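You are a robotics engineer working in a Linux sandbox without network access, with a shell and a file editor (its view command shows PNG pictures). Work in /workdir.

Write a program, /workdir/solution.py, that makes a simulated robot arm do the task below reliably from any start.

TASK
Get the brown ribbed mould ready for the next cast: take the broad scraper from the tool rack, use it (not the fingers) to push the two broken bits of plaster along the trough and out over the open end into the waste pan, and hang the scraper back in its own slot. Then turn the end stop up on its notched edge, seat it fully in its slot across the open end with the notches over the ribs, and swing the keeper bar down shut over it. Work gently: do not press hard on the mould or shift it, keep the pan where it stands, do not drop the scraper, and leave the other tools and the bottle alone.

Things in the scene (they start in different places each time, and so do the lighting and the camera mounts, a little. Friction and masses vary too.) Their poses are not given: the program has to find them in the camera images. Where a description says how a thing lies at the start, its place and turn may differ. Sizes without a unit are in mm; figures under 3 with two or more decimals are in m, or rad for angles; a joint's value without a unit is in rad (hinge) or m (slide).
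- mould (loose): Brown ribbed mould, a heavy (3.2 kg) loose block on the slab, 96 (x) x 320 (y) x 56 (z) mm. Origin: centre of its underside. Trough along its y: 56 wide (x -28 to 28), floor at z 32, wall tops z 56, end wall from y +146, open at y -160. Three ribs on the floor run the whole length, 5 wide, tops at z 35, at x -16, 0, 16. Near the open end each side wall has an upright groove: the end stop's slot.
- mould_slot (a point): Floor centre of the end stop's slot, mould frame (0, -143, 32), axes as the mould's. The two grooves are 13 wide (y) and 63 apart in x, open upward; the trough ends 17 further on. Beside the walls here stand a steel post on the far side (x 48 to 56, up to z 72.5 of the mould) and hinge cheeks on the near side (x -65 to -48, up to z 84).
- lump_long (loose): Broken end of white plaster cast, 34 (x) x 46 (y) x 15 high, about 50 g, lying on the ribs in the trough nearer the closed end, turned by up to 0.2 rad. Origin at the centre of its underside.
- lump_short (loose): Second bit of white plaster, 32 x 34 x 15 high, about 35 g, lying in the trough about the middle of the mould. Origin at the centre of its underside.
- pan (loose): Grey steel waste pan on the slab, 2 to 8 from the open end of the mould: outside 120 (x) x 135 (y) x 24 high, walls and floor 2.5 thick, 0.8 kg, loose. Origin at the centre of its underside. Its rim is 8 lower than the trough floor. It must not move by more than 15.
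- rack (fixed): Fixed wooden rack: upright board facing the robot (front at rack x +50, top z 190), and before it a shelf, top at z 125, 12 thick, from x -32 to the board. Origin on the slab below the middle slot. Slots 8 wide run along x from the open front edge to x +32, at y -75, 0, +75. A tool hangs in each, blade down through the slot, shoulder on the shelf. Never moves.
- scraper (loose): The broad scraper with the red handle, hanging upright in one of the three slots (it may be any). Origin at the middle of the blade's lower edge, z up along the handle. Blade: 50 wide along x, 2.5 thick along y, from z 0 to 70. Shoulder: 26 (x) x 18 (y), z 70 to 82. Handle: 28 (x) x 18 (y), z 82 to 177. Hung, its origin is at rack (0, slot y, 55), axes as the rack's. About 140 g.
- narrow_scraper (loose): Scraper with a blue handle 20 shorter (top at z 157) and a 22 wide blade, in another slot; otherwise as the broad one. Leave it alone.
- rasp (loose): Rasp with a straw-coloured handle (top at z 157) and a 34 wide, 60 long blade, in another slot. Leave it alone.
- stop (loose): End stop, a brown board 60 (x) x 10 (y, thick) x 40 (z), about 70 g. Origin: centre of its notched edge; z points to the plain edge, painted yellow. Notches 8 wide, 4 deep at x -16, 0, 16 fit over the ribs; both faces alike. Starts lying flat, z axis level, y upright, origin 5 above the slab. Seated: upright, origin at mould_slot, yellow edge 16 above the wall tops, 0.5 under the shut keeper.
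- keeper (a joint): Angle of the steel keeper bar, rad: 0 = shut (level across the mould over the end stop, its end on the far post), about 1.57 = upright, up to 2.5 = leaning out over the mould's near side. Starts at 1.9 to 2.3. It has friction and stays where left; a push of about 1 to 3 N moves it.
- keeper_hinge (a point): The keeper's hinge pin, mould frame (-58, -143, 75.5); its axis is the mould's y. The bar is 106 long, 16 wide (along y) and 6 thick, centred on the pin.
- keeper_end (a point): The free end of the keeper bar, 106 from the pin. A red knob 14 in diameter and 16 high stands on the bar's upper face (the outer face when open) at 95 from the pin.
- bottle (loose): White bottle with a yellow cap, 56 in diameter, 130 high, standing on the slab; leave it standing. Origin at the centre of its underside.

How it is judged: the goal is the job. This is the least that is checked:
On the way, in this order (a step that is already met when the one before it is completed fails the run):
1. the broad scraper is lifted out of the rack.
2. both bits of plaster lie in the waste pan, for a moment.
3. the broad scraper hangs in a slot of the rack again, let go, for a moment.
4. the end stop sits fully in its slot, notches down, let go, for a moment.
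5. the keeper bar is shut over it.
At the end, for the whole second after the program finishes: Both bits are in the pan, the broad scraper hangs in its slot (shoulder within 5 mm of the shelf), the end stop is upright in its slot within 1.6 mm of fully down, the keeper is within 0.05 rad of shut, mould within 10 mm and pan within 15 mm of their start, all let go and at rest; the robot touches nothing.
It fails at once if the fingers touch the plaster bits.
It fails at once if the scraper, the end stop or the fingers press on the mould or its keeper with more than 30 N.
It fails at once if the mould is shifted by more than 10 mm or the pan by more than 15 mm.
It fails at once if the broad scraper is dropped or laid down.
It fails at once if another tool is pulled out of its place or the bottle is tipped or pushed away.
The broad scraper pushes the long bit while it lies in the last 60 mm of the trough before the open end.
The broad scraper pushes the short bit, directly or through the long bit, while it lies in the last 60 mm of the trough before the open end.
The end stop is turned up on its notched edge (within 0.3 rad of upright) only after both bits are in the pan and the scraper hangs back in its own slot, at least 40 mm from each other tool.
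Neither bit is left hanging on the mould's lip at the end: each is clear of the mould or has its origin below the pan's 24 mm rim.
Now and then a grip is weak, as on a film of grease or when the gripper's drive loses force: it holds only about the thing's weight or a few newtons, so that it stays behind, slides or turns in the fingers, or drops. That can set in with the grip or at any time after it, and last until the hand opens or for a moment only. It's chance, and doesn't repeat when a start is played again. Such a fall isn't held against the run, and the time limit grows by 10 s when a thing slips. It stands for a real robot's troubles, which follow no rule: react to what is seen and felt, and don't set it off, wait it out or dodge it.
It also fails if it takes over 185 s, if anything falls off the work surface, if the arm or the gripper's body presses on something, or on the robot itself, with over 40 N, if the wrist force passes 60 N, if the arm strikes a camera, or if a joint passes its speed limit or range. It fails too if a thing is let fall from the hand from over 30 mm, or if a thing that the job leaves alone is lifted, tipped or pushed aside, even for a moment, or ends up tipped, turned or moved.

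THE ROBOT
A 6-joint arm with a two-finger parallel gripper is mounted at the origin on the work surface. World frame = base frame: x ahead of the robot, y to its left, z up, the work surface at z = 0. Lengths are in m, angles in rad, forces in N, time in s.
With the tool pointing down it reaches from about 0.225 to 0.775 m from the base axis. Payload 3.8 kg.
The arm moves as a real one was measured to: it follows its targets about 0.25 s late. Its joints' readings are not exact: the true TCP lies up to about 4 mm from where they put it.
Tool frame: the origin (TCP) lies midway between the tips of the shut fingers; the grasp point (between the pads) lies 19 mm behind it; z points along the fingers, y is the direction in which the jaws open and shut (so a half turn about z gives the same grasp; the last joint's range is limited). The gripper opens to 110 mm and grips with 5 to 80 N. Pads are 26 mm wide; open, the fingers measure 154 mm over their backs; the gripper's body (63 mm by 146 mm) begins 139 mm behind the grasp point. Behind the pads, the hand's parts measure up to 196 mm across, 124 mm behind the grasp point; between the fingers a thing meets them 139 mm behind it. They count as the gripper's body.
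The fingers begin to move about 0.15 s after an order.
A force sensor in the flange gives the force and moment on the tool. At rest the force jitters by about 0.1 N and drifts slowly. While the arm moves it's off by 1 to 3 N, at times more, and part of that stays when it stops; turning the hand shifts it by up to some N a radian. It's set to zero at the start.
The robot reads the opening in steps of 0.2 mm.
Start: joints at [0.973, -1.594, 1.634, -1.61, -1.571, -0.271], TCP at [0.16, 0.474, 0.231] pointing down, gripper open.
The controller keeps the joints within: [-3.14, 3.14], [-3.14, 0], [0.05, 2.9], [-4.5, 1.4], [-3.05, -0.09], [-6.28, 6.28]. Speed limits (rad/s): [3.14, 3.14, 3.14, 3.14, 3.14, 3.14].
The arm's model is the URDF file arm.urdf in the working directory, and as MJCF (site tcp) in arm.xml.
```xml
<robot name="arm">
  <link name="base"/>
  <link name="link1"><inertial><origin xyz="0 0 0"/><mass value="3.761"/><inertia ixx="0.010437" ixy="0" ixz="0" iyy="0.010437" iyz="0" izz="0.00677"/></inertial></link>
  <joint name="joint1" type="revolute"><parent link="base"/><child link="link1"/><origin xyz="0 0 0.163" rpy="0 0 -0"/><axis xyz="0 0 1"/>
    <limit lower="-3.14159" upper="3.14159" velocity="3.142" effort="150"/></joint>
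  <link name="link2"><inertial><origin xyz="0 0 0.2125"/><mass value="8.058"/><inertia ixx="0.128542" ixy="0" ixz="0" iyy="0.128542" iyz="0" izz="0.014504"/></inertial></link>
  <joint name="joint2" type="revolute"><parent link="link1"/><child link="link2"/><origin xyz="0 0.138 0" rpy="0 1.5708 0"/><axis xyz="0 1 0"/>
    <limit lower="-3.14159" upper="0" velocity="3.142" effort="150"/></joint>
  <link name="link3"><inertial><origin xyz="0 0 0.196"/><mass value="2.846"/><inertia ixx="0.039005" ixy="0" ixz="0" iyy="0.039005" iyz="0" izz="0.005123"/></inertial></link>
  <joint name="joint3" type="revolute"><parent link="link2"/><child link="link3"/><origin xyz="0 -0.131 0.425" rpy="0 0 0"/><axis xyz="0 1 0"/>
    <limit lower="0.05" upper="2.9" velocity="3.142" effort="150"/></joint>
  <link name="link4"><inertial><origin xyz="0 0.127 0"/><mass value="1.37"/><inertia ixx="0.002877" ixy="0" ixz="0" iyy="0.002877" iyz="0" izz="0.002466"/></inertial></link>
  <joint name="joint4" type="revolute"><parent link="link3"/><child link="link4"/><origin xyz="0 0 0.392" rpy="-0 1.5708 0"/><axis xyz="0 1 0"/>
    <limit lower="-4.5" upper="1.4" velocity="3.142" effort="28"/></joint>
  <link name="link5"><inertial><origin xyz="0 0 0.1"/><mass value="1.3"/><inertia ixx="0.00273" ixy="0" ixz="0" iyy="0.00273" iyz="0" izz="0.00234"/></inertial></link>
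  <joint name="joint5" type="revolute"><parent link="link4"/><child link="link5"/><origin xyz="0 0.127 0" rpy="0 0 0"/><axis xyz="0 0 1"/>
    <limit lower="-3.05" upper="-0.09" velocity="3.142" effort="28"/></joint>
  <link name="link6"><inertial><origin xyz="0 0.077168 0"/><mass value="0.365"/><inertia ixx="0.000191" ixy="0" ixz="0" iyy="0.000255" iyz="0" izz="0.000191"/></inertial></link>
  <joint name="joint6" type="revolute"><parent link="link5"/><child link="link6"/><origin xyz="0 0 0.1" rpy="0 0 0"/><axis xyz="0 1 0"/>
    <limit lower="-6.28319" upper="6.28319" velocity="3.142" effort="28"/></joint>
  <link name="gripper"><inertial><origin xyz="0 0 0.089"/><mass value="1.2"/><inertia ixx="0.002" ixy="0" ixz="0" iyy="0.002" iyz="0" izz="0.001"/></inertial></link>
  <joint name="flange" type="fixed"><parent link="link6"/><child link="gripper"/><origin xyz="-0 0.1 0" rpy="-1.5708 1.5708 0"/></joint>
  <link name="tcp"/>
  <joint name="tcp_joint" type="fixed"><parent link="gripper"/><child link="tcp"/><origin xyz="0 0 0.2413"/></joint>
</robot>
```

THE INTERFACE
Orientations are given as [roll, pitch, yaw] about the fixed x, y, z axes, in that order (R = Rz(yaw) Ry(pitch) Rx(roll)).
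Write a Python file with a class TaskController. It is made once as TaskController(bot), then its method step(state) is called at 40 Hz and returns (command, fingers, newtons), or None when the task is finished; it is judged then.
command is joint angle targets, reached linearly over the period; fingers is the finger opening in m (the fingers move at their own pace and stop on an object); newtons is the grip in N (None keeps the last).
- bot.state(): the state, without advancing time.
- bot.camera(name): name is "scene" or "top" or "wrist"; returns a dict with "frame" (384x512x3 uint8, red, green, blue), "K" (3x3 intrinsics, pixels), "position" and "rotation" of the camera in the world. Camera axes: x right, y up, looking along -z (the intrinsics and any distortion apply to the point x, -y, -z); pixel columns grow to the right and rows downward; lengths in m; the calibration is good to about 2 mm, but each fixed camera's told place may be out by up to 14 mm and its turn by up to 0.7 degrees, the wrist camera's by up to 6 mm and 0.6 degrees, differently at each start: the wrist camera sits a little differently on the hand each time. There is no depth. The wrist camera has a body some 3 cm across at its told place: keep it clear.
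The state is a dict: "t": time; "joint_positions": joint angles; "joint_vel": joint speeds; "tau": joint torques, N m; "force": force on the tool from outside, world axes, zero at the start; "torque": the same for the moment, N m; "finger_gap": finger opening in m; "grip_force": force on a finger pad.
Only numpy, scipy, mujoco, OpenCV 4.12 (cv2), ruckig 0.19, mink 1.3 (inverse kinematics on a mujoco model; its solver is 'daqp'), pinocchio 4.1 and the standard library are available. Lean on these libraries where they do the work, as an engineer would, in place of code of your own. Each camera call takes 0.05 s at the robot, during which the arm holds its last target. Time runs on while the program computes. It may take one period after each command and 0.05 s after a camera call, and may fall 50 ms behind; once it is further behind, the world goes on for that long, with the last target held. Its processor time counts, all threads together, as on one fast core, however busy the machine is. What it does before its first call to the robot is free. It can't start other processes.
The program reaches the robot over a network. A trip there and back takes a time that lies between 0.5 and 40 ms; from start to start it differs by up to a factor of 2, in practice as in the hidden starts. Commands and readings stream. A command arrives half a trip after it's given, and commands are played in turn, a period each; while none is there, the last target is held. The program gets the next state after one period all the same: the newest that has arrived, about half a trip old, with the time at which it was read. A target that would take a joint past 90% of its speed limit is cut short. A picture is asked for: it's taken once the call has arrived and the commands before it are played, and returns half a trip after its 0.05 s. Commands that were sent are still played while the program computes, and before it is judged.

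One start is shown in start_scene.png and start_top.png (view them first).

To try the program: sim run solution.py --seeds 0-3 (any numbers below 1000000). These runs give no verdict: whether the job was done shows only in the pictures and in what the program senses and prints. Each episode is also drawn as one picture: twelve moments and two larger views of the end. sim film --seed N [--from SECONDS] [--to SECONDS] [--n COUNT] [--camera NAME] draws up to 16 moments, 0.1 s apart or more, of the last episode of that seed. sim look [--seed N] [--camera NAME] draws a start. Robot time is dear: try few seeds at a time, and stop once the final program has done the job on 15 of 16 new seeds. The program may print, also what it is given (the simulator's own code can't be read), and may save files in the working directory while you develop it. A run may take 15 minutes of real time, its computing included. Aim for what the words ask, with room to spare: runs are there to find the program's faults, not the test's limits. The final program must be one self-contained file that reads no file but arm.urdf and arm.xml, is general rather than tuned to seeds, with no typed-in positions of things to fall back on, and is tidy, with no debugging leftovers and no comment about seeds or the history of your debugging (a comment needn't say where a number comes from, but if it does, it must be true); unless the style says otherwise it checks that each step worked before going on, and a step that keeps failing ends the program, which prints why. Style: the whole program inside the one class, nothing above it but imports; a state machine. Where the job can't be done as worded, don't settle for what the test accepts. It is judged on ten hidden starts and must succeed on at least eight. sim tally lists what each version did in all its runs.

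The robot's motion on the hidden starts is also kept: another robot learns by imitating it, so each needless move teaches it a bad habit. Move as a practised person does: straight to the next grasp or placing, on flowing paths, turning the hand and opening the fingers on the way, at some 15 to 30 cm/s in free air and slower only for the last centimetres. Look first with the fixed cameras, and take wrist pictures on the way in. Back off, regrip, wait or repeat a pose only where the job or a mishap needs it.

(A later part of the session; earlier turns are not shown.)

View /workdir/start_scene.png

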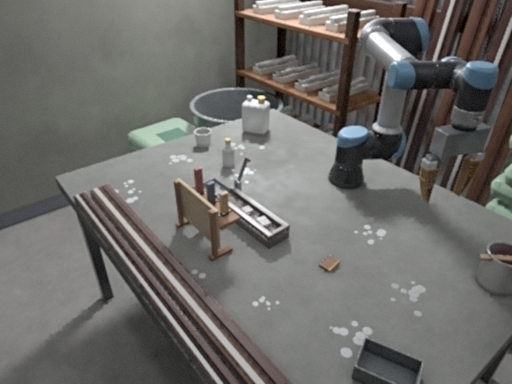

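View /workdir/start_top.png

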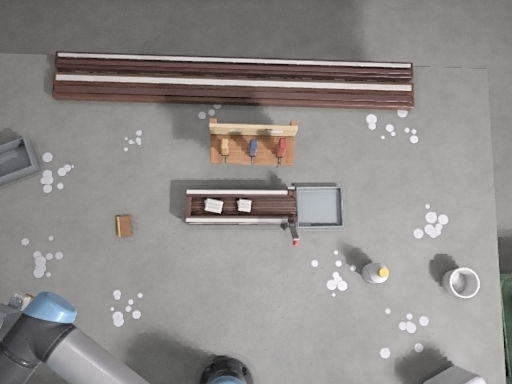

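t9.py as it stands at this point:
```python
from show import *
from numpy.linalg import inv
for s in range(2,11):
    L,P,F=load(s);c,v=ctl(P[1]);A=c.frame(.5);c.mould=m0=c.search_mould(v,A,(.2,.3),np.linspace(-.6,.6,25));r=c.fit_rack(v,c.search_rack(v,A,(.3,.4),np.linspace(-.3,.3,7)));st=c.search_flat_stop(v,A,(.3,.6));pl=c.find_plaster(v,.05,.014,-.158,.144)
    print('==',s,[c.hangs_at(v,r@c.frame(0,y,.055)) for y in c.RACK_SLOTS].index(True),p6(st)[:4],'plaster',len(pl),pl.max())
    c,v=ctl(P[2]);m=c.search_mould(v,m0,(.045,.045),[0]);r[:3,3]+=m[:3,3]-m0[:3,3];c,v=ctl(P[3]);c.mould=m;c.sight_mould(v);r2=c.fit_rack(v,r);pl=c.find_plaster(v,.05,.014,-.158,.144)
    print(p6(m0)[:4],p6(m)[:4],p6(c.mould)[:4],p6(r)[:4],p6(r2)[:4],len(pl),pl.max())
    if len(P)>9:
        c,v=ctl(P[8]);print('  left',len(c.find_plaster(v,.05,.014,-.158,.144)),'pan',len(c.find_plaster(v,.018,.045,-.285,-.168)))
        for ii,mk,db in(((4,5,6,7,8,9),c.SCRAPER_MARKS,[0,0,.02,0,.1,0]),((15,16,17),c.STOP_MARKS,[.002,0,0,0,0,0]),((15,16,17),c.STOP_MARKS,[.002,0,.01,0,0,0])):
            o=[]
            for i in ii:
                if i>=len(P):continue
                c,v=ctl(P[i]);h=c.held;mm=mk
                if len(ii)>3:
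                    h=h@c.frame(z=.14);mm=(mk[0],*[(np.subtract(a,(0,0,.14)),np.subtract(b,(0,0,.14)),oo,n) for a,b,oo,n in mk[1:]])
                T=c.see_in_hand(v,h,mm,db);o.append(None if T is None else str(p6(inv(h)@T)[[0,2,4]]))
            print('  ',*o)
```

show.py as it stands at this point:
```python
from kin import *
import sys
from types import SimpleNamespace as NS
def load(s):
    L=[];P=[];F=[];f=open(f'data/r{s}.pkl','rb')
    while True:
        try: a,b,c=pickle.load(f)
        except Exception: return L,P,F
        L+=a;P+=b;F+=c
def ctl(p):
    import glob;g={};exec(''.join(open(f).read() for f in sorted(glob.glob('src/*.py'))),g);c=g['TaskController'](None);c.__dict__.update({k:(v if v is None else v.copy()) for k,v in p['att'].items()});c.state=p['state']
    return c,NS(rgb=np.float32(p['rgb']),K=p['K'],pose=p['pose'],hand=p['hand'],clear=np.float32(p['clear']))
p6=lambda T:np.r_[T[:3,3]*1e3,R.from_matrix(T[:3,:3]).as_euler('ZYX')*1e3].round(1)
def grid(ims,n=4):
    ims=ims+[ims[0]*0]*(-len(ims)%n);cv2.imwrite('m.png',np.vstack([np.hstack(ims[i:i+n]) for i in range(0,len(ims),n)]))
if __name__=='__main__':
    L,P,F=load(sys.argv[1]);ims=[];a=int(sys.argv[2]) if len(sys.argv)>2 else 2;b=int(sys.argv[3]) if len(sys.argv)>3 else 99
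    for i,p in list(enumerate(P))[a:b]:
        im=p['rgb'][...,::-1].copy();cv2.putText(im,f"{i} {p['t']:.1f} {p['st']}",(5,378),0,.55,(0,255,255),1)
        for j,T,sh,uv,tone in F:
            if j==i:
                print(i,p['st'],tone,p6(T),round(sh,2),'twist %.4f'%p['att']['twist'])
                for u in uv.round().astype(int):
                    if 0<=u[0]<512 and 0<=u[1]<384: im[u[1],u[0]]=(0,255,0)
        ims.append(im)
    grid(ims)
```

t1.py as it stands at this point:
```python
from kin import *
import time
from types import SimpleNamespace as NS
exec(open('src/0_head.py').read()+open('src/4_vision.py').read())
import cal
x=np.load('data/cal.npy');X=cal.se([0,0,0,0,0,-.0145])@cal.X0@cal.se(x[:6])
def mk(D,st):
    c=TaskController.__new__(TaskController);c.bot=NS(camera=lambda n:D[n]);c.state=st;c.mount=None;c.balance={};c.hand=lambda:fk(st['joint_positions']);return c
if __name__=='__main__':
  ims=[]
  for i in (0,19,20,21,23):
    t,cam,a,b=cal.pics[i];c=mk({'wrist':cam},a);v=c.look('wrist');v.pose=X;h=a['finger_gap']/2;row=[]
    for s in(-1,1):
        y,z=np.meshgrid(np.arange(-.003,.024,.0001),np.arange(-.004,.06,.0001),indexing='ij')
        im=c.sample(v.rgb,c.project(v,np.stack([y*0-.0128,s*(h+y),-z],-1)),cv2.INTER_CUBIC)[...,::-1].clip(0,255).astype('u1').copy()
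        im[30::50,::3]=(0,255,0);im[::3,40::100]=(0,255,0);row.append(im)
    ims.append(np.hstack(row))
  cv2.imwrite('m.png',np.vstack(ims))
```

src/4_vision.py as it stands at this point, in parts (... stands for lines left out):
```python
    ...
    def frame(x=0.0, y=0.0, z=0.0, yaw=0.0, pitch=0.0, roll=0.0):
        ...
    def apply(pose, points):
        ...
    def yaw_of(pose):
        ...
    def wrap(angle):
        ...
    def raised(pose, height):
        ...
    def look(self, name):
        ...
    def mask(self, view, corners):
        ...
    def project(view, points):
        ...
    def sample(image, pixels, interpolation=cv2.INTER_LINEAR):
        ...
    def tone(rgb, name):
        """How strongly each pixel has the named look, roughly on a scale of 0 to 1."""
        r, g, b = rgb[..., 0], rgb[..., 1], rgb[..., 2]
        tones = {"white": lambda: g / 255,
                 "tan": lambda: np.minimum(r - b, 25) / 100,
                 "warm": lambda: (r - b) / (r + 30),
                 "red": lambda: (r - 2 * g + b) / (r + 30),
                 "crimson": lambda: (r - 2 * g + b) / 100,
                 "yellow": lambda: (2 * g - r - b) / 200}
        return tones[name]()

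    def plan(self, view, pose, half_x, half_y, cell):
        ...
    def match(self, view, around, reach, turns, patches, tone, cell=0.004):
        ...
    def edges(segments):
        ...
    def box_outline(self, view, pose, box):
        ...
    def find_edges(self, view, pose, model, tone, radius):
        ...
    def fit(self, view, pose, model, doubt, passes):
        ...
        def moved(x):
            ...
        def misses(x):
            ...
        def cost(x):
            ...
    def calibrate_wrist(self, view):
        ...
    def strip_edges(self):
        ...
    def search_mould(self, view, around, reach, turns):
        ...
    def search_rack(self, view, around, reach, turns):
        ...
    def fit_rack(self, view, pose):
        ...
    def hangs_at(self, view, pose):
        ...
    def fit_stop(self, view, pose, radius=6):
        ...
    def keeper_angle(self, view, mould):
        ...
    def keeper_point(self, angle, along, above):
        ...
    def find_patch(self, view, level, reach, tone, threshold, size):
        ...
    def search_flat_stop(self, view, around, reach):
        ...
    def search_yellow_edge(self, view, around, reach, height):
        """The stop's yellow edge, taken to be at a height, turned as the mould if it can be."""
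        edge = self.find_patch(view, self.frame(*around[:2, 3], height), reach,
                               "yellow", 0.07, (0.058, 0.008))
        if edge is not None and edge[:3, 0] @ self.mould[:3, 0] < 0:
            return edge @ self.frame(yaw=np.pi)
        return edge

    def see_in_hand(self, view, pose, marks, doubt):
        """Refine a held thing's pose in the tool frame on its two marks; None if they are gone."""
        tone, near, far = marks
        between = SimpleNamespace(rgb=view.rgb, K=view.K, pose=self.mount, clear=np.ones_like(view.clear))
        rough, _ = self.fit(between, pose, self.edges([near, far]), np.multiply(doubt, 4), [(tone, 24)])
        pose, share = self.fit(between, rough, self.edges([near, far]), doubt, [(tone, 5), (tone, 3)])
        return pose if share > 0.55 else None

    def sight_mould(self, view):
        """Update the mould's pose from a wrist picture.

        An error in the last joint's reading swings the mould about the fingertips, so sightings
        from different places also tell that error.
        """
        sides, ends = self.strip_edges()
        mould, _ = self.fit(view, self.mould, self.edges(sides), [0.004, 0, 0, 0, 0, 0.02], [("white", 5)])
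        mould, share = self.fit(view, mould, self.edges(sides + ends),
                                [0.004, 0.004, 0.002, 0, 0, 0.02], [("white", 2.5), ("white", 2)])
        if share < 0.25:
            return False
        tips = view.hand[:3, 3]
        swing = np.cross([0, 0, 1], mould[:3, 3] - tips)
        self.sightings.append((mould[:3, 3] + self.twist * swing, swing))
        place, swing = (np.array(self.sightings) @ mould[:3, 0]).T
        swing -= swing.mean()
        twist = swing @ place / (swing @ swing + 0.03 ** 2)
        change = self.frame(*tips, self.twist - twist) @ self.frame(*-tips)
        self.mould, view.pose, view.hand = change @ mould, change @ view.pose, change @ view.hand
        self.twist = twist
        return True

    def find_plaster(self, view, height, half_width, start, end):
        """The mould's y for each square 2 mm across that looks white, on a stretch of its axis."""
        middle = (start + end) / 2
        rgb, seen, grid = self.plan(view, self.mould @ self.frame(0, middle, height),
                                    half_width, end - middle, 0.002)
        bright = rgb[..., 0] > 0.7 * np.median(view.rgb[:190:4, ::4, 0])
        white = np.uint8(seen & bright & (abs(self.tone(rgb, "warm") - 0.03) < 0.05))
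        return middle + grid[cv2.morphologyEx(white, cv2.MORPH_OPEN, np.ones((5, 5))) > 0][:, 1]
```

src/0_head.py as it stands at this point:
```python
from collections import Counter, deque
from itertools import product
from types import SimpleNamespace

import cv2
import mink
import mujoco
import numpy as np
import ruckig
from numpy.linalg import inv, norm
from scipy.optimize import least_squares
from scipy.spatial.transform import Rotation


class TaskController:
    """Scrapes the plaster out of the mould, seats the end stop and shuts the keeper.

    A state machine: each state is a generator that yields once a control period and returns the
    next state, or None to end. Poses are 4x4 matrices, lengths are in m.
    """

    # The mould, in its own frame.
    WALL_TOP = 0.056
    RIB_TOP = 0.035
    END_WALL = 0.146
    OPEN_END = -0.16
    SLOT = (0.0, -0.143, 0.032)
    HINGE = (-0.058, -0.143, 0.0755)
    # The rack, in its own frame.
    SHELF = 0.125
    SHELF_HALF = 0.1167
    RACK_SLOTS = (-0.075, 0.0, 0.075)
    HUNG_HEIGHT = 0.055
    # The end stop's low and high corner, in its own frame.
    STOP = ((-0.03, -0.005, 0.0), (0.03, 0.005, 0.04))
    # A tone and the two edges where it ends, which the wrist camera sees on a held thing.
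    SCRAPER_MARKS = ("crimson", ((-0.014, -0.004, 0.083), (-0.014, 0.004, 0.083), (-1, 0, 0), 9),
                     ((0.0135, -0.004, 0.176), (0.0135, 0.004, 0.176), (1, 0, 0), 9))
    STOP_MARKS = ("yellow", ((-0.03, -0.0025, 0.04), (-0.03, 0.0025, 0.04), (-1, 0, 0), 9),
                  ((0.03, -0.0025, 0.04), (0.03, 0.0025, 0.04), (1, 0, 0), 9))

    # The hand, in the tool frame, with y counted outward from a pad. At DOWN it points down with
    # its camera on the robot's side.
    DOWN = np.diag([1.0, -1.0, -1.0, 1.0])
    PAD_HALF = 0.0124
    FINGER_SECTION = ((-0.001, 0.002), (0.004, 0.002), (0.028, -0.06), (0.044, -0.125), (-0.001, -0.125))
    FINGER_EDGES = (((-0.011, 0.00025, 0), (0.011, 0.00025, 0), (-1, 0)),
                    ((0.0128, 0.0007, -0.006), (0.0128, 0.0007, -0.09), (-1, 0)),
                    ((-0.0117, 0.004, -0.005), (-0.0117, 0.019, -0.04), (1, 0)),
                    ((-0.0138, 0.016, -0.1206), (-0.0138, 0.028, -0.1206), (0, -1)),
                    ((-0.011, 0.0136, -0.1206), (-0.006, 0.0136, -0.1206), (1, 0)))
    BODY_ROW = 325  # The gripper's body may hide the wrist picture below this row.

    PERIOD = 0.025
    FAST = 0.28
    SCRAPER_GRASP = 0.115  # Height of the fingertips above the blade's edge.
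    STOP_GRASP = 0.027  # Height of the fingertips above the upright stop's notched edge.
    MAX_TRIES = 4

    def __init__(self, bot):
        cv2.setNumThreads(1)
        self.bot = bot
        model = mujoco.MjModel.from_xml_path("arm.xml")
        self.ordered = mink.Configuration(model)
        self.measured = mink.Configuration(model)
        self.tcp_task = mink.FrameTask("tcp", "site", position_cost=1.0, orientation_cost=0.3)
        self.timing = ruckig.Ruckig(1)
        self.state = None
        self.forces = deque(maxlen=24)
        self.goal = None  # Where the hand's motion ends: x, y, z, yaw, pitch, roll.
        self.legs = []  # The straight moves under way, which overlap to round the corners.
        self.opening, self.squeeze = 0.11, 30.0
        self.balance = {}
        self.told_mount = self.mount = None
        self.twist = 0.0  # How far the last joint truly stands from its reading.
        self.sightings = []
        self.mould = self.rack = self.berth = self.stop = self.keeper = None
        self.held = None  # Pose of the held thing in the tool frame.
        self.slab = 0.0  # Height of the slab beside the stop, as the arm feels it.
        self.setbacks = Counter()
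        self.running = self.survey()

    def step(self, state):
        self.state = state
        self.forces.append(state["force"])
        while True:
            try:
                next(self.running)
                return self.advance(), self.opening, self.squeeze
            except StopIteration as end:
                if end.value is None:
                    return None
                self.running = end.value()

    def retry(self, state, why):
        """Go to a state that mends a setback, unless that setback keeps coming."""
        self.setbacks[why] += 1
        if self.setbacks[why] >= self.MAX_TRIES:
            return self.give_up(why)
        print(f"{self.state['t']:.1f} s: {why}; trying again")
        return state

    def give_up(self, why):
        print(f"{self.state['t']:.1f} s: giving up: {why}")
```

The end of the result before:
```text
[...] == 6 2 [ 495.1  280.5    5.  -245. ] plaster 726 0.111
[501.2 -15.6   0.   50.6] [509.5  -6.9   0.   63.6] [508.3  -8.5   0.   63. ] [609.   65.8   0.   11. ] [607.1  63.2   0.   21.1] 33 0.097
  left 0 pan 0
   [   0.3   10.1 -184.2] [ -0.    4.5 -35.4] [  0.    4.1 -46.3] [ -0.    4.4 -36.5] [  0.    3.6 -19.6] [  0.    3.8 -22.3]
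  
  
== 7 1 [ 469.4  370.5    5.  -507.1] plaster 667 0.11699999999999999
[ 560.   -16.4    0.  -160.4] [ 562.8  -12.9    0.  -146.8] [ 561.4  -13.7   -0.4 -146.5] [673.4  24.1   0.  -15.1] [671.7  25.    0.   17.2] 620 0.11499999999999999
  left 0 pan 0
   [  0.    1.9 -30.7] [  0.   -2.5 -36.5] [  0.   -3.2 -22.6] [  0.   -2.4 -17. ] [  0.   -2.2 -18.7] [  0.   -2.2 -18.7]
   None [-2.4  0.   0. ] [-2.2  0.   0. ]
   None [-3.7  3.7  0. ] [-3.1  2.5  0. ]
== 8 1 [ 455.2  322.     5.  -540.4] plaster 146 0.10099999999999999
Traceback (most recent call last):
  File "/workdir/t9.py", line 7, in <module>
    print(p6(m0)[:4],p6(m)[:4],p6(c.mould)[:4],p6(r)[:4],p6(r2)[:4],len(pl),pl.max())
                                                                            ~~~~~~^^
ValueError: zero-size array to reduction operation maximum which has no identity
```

```bash
cd /workdir; python - <<'E'
s=open('src/4_vision.py').read()
s=s.replace('(2 * g - r - b) / 200','(2 * g - r - b) / 80').replace('"yellow", 0.07,','"yellow", 0.18,')
s=s.replace('(abs(self.tone(rgb, "warm") - 0.03) < 0.05)','(self.tone(rgb, "warm") < 0.06)')
s=s.replace("[(tone, 5), (tone, 3)])","[(tone, 5), (None, 2.5)])")
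open('src/4_vision.py','w').write(s)
E
sed -i 's/^    print(p6(m0).*/    print(p6(r)[:4],p6(r2)[:4],len(pl),pl.max())/' t9.py; python t9.py
```

```text
== 2 0 [411.7 316.9   5.  588. ] plaster 635 0.111
[648.5 -53.    0.    2.9] [647.5 -52.    0.   20.8] 638 0.109
  left 0 pan 2104
   [ -0.    1.4 -26.9] [  0.    0.9 -21.5] None [  0.    0.5 -12. ] [ 0. -1. 20.] [ -0.    2.1 -25.8]
   [-1.4  0.   0. ] [-0.  0.  0.] [0.1 0.  0. ]
   [-2.7  5.1  0. ] [ 0.2 -0.6  0. ] [-0.6  2.2  0. ]
== 3 2 [ 424.6  341.4    5.  -588. ] plaster 643 0.103
[708.4 -14.3   0.    5.1] [707.  -13.8   0.   21.6] 723 0.10099999999999999
== 4 2 [ 447.3  423.5    5.  -141.9] plaster 637 0.10099999999999999
[ 669.2 -105.1    0.   -35.3] [ 669.9 -104.7    0.    20.8] 663 0.10099999999999999
  left 0 pan 2025
   [  0.    1.6 -33.1] [  0.    1.8 -34. ] [ -0.   3. -29.] [ 0.  -0.2  6.2] [ 0.  -0.2  6. ] [  0.    1.8 -33.1]
   [0.1 0.  0. ] [15.4 -0.   0. ] [15.1 -0.   0. ]
   [-0.2  0.7  0. ] [ 21.4 -23.2   0. ] [ 34.1 -63.6   0. ]
== 5 1 [ 488.2  312.6    5.  -218.7] plaster 633 0.10099999999999999
[633.1 -31.3   0.    9.6] [632.6 -30.4   0.   31.4] 661 0.10099999999999999
== 6 2 [ 495.1  280.5    5.  -245. ] plaster 684 0.111
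[609.   65.8   0.   11. ] [607.1  63.2   0.   21.1] 706 0.105
  left 0 pan 1641
   [   0.3   10.2 -166.9] [ -0.    4.6 -29.4] [ -0.   5. -37.] [ -0.    4.2 -44.8] [0.1 1.5 8.6] None
  
  
== 7 1 [ 469.4  370.5    5.  -507.1] plaster 652 0.11499999999999999
[673.4  24.1   0.  -15.1] [671.7  25.    0.   17.2] 664 0.11499999999999999
  left 0 pan 1978
   [  0.    0.6 -38.1] [  0.   -3.6 -42.4] [  0.   -3.8 -25.5] [  0.   -3.3 -18.1] [  0.   -2.8 -27.6] None
   None [-2.2  0.   0. ] [-2.3  0.   0. ]
   [-4.1  7.5  0. ] [-2.9  2.   0. ] [-2.8  1.6  0. ]
== 8 1 [ 455.2  322.     5.  -540.4] plaster 653 0.103
[668.7   7.8   0.  -24.3] [666.4   9.7   0.   22.5] 629 0.10099999999999999
  left 0 pan 2025
   [  0.    0.1 -34.4] [  0.1  -0.6 -25.9] [  0.   -0.7 -25.2] [  0.    0.3 -20.3] [  0.    0.3 -21.1] [  0.   -0.2 -27.9]
   None [-0.4  0.   0. ] [-0.4  0.   0. ]
   [-3.6  6.8  0. ] [-1.   1.5  0. ] [-1.4  3.1  0. ]
== 9 1 [485.5 365.9   5.  380.5] plaster 613 0.119
[ 701.5 -122.4    0.    -1.2] [ 703.1 -119.7    0.    22.3] 626 0.11499999999999999
== 10 2 [434.5 341.8   5.  141.9] plaster 651 0.097
[ 648.9 -138.5    0.     1.3] [ 651.2 -137.2    0.    22.1] 642 0.095
  left 0 pan 1933
   [  0.    1.  -31.9] [  0.   -0.9 -38. ] None [  0.1  -0.9 -38.6] [  0.1  -1.  -39.3] None
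   [14.9  0.   0. ] [15.1  0.   0. ] [15.  0.  0.]
   None None [15.9 -1.9  0. ]
```

```bash
cd /workdir; cat > t10.py <<'E'
from show import *
ims=[]
for s,ii in((2,(4,6,8,15,16)),(7,(4,5,9,15,16)),(8,(4,6,9,15,16)),(10,(4,6,9)),(4,(7,15))):
    L,P,F=load(s)
    for i in ii:
        c,v=ctl(P[i]);mk=c.SCRAPER_MARKS if i<10 else c.STOP_MARKS;u=c.project(v,c.apply(v.hand@c.held,[np.mean(m[:2],0) for m in mk[1:]]));im=np.full((300,380,3),255,'u1')
        for k in(0,1):
            x,y=u[k].round().astype(int);pr=v.rgb[y-11:y+12,x-2:x+3].mean(1)
            for j,col in enumerate([(0,0,255),(0,160,0),(255,0,0)]): cv2.polylines(im,[np.int32(np.c_[np.arange(23)*8+k*192,295-pr[:,j]*1.1])],False,col,1,cv2.LINE_AA)
            X=int((11+u[k,1]-y)*8+k*192);cv2.line(im,(X,0),(X,300),(150,150,150))
        cv2.putText(im,f'{s}:{i}',(3,15),0,.5,(0,0,0));im[:,0]=0;ims.append(im)
grid(ims,5)
E
python t10.py
```

View /workdir/m.png

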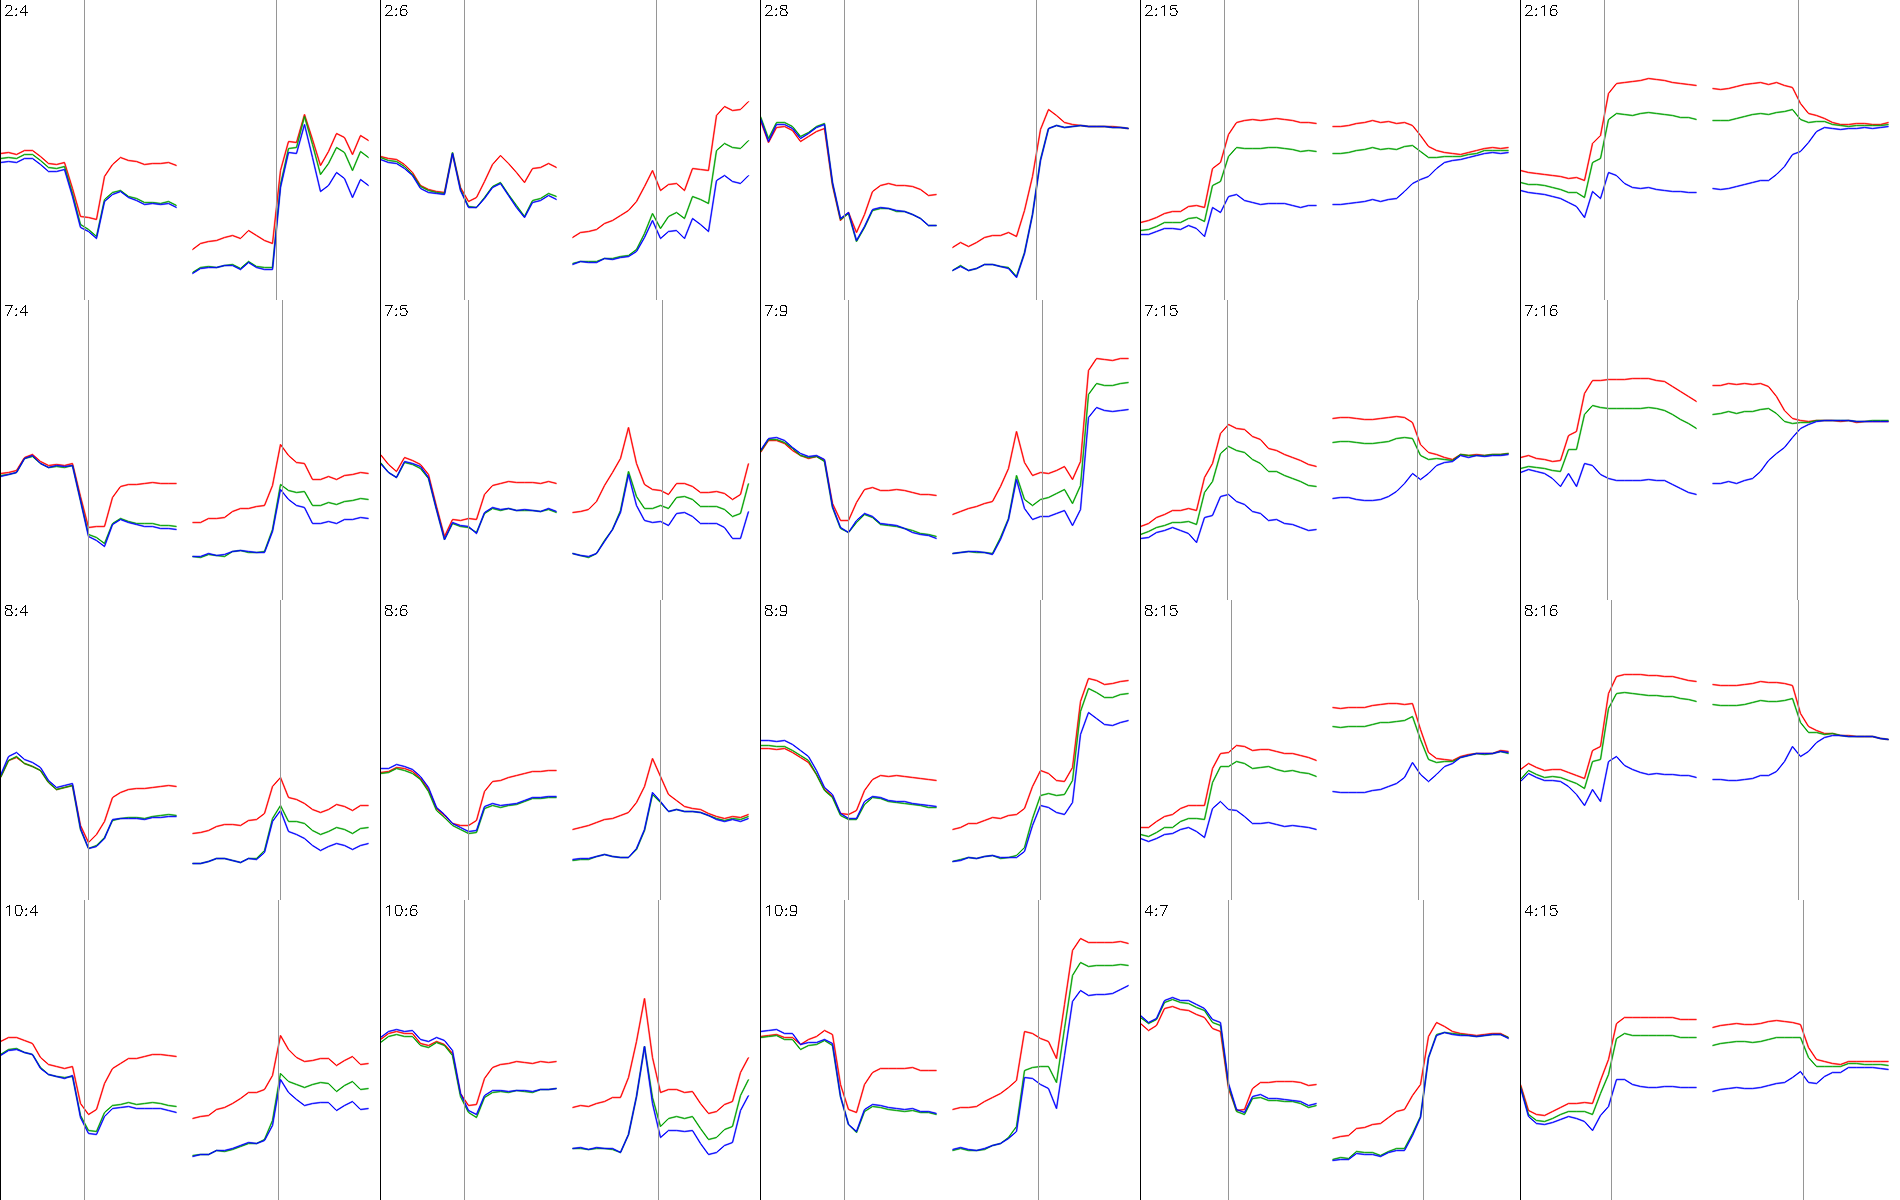

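```bash
cd /workdir; cat > ed.py <<'E'
class Ed:
    def __init__(s,f): s.f='src/'+f;s.s=open(s.f).read()
    def __enter__(s): return s
    def __exit__(s,e,*a):
        if e is None: open(s.f,'w').write(s.s)
    def cut(s,a,b,new):
        i=s.s.index(a);j=s.s.index(b,i) if b else len(s.s);s.s=s.s[:i]+new+s.s[j:]
    def rep(s,a,b):
        assert a in s.s,a
        s.s=s.s.replace(a,b)
E
python - <<'E'
from ed import Ed
with Ed('4_vision.py') as e:
    e.cut("    def see_in_hand","    def sight_mould",'''    def mark_rows(self, view, pose, thing):
        """The picture rows of a thing's two marks if it has this pose in the tool frame."""
        return self.project(view, self.apply(view.hand @ pose, thing.marks))[:, 1]

    def find_marks(self, view, thing):
        """The rows at which the held thing's colour begins and ends between the fingers, or None."""
        near, far = self.project(view, self.apply(view.hand @ self.held, thing.marks))
        rows = np.arange(near[1] - 30, far[1] + 20, 0.25)
        columns = np.interp(rows, [near[1], far[1]], [near[0], far[0]])
        pixels = np.stack(np.broadcast_arrays(columns[:, None] + np.arange(-2, 3), rows[:, None]), -1)
        colours = self.sample(view.rgb, pixels, cv2.INTER_CUBIC).mean(1)
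        runs, count = label(gaussian_filter1d(self.tone(colours, thing.tone), 3) > thing.threshold)
        if count == 0:
            return None
        ends = rows[runs == 1 + np.bincount(runs)[1:].argmax()][[0, -1]]
        if ends[1] - ends[0] < 30:
            return None
        found = []
        for end, weights in zip(ends, thing.steps):
            step = gaussian_filter1d(colours @ weights, 4, order=1)
            found.append(rows[np.argmax(np.where(abs(rows - end) < 5, step, -np.inf))])
        return np.array(found)

''')
with Ed('0_head.py') as e:
    e.cut("    # A tone and the two","\n    # The hand",'''    # How a held thing shows between the fingers: as a run of a tone from one mark to the other,
    # with a step of colour at each. It slips by sliding along z and in one more way (sway).
    HELD_SCRAPER = SimpleNamespace(
        tone="crimson", threshold=0.2, marks=((-0.0125, 0, 0.083), (0.0135, 0, 0.176)),
        steps=((1, 0, 0), (0, 1, 0)))
    HELD_STOP = SimpleNamespace(
        tone="yellow", threshold=0.08, marks=((-0.03, 0, 0.038), (0.03, 0, 0.04)),
        steps=((1, 0, 0), (-1, 0, 0)))
''')
    e.rep("from scipy.optimize","from scipy.ndimage import gaussian_filter1d, label\nfrom scipy.optimize")
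E
cat > t9.py <<'E'
from show import *
np.set_printoptions(precision=1)
ims=[]
for s in map(int,sys.argv[1:]):
    L,P,F=load(s);o=[]
    for i in (4,5,6,7,8,9,15,16,17):
        if i>=len(P):continue
        c,v=ctl(P[i]);th=c.HELD_SCRAPER if i<10 else c.HELD_STOP;r=c.find_marks(v,th);o.append(None if r is None else r-c.mark_rows(v,c.held,th))
        u=c.project(v,c.apply(v.hand@c.held,th.marks)).astype(int);pr=v.rgb[u[0,1]-30:u[1,1]+20,u[0,0]-1:u[0,0]+4].mean(1);im=np.full((200,210,3),255,'u1');im[150]=0;im[int(150-th.threshold*150)]=180;im[:,0]=0
        for tn,col in((th.tone,(0,0,255)),('red',(255,0,0))): cv2.polylines(im,[np.int32(np.c_[np.arange(len(pr))*1.5,150-150*c.tone(pr,tn)])],False,col)
        ims.append(im)
    ims+=[im*0]*(-len(ims)%9)
    print(s,*o)
grid(ims,9)
E
python t9.py 2 4 6 7 8 10
```

View /workdir/m.png

```text
2 [  0.5 -27.3] [ 0.5 -0. ] [ 1.  -1.8] [  1.2 -27. ] [  1.2 -33.5] [  0.8 -28. ] [ -0.8 -46.7] [  0.2 -50.2] [  0.2 -53.5]
4 [  1.  -23.7] [ 1.  -0.2] [ 1.  -1.2] None None [  1.  -21.7] [0.  0.4] None None
6 [12.2  0. ] [2.5 1. ] [2.5 1. ] [2.5 2. ] [2.5 2. ] [2.5 2.5]
7 [ 1.  -1.1] [ 0.  -5.6] [-1.  -4.4] [ -0.8 -31.4] [ -0.8 -30.6] [-0.8 -4.6] [ -1.8 -43.9] [-3.  -2.4] [-2.8 -2.6]
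8 [ 0.5 -1.5] [-0.2 -2. ] [-0.2 -2. ] [  1.  -23.8] [  0.  -29.3] [-0.2  4. ] [-2.   0.2] [-0.2 -0.1] [ -0.2 -41.8]
10 [ 0.5 -0.8] [ 0.5 -2.6] [ 0.5 -3.3] [ 0.5 -3.1] [ 0.5 -3.1] [0.8 3.4] None None None
```

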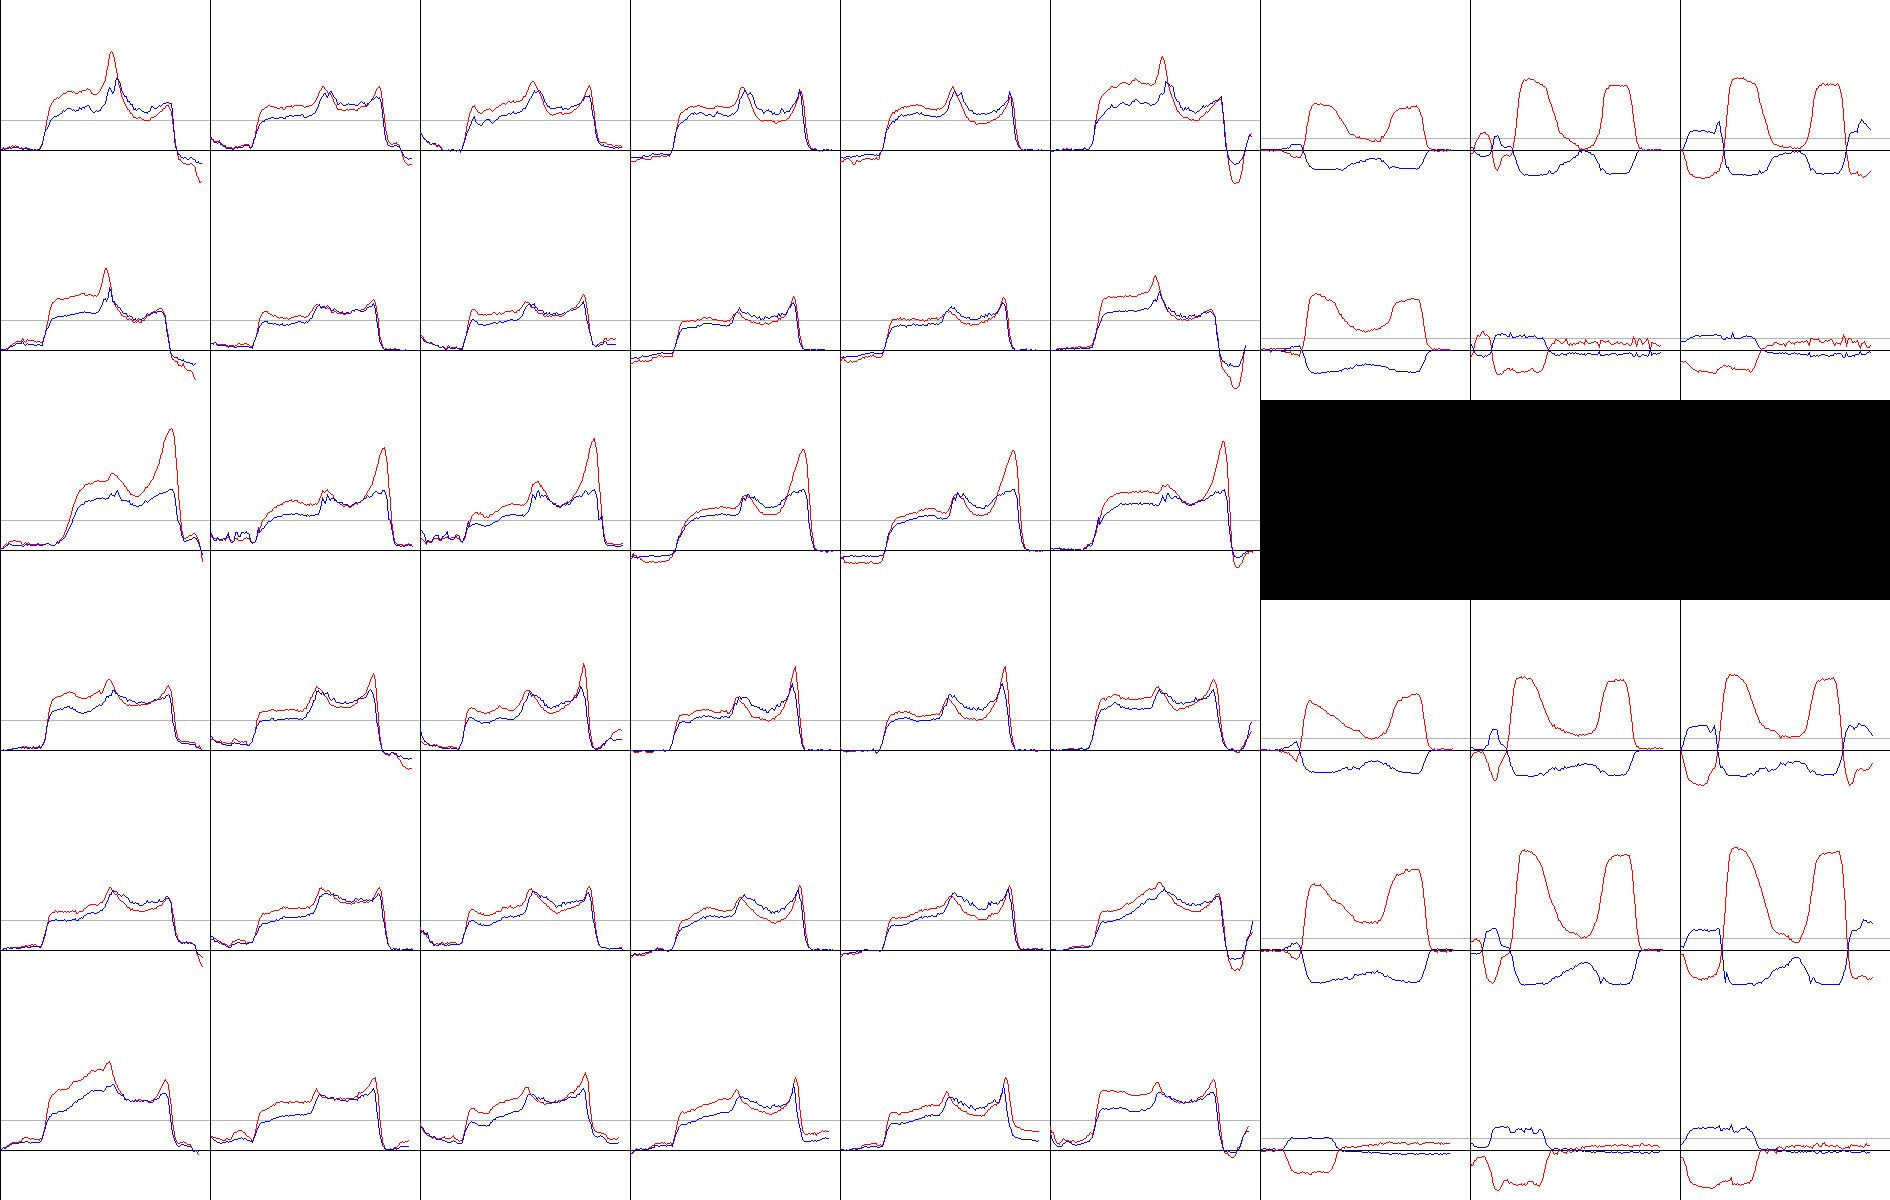

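```bash
cd /workdir; python - <<'E'
from ed import Ed
with Ed('4_vision.py') as e:
    e.cut("        runs, count = label(","    def sight_mould",'''        strength = gaussian_filter1d(self.tone(colours, thing.tone), 3)
        found = []
        for outward, weights in zip((-1, 1), thing.steps):
            half = outward * (rows - (near[1] + far[1]) / 2) > 8
            peak = np.argmax(np.where(half, strength, 0))
            beyond = rows[(outward * (rows - rows[peak]) > 0) & (strength < 0.12)]
            if strength[peak] < 0.16 or len(beyond) == 0:
                return None
            end = beyond[::outward][0] - 1.5 * outward
            step = gaussian_filter1d(np.log(colours + 20) @ weights, 4, order=1)
            found.append(rows[np.argmax(np.where(abs(rows - end) < 3.5, step, -np.inf))])
        return np.array(found)

    def track_held(self, view, slipped=False):
        """Measure where the held thing is in the fingers, and steer the hand to make up for it."""
        thing = self.thing
        rows = self.find_marks(view, thing)
        if rows is None:
            return False
        slipped = slipped or max(abs(rows - self.mark_rows(view, self.held, thing))) > 2.5
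        doubt = np.array(thing.slip if slipped else thing.play)

        def moved(x):
            across, down, turn = x * doubt
            pads = self.frame(z=-thing.pivot)
            return pads @ self.frame(across, 0, down, pitch=turn) @ inv(pads) @ self.held

        def cost(x):
            return np.r_[(self.mark_rows(view, moved(x), thing) - rows) / 0.5, x]

        aim = self.target() @ self.held
        self.held = moved(least_squares(cost, np.zeros(3), method="lm").x)
        self.launch(self.holding(aim), 0.1)
        return True

''')
with Ed('0_head.py') as e:
    e.cut("    # How a held thing","\n    # The hand",'''    # A held thing shows between the fingers as a stretch of a tone from one mark to the other, with
    # a step of colour at each. play and slip are its likely shifts (across, down, turn) in a sound
    # and in a weak grip; it turns about a pivot this far behind the fingertips.
    HELD_SCRAPER = SimpleNamespace(
        tone="crimson", marks=((-0.0119, 0, 0.083), (0.0125, 0, 0.176)), steps=((1, 0, 0), (0, 1, 0)),
        play=(0.0002, 0.0, 0.0), slip=(0.0004, 0.02, 0.03), pivot=0.025)
    HELD_STOP = SimpleNamespace(
        tone="yellow", marks=((-0.03, 0, 0.038), (0.03, 0, 0.04)), steps=((1, 0, 0), (-1, 0, 0)),
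        play=(0.001, 0.0002, 0.0), slip=(0.001, 0.004, 0.0), pivot=0.006)
''')
    e.rep("gaussian_filter1d, label","gaussian_filter1d")
E
sed -i 's/th.threshold/.12/' t9.py; python t9.py 2 4 6 7 8 10
```

```text
2 [-0.2  1.7] [-0.2  1.4] [ 0.2 -0.3] [0.5 0.7] [0.5 0.7] [0.  1.9] [-1.   0.3] [-0.5  0. ] [0.  0.8]
4 [0.2 1.3] [0.2 1.3] [0.5 0.3] [0.2 1.3] [0.2 1.3] [0.2 1.5] [-0.2  0.4] None None
6 [10.5  1.5] [1.8 2.5] [1.8 7.8] [2.  3.3] [1.8 3.3] [1.5 3.8]
7 [0.2 0.1] [-0.8 -4.4] [-1.8 -3.1] [-1.5 -2.4] [-1.5 -2.4] [-1.5 -3.1] [-2.2 -0.1] [-3.  -2.4] [-3.  -2.4]
8 [-0.5 -0.3] [-1.  -0.8] [-1.  -0.8] [-0.8  0.5] [-0.8  0.5] [-0.8 -0. ] [-2.   0.2] [-0.5 -0.1] [-0.5  0.4]
10 [-0.2  0.6] [ 0.  -1.4] [-0.2 -0.6] [ 0.  -1.9] [ 0.  10.9] [ 0.  -1.1] None None None
```

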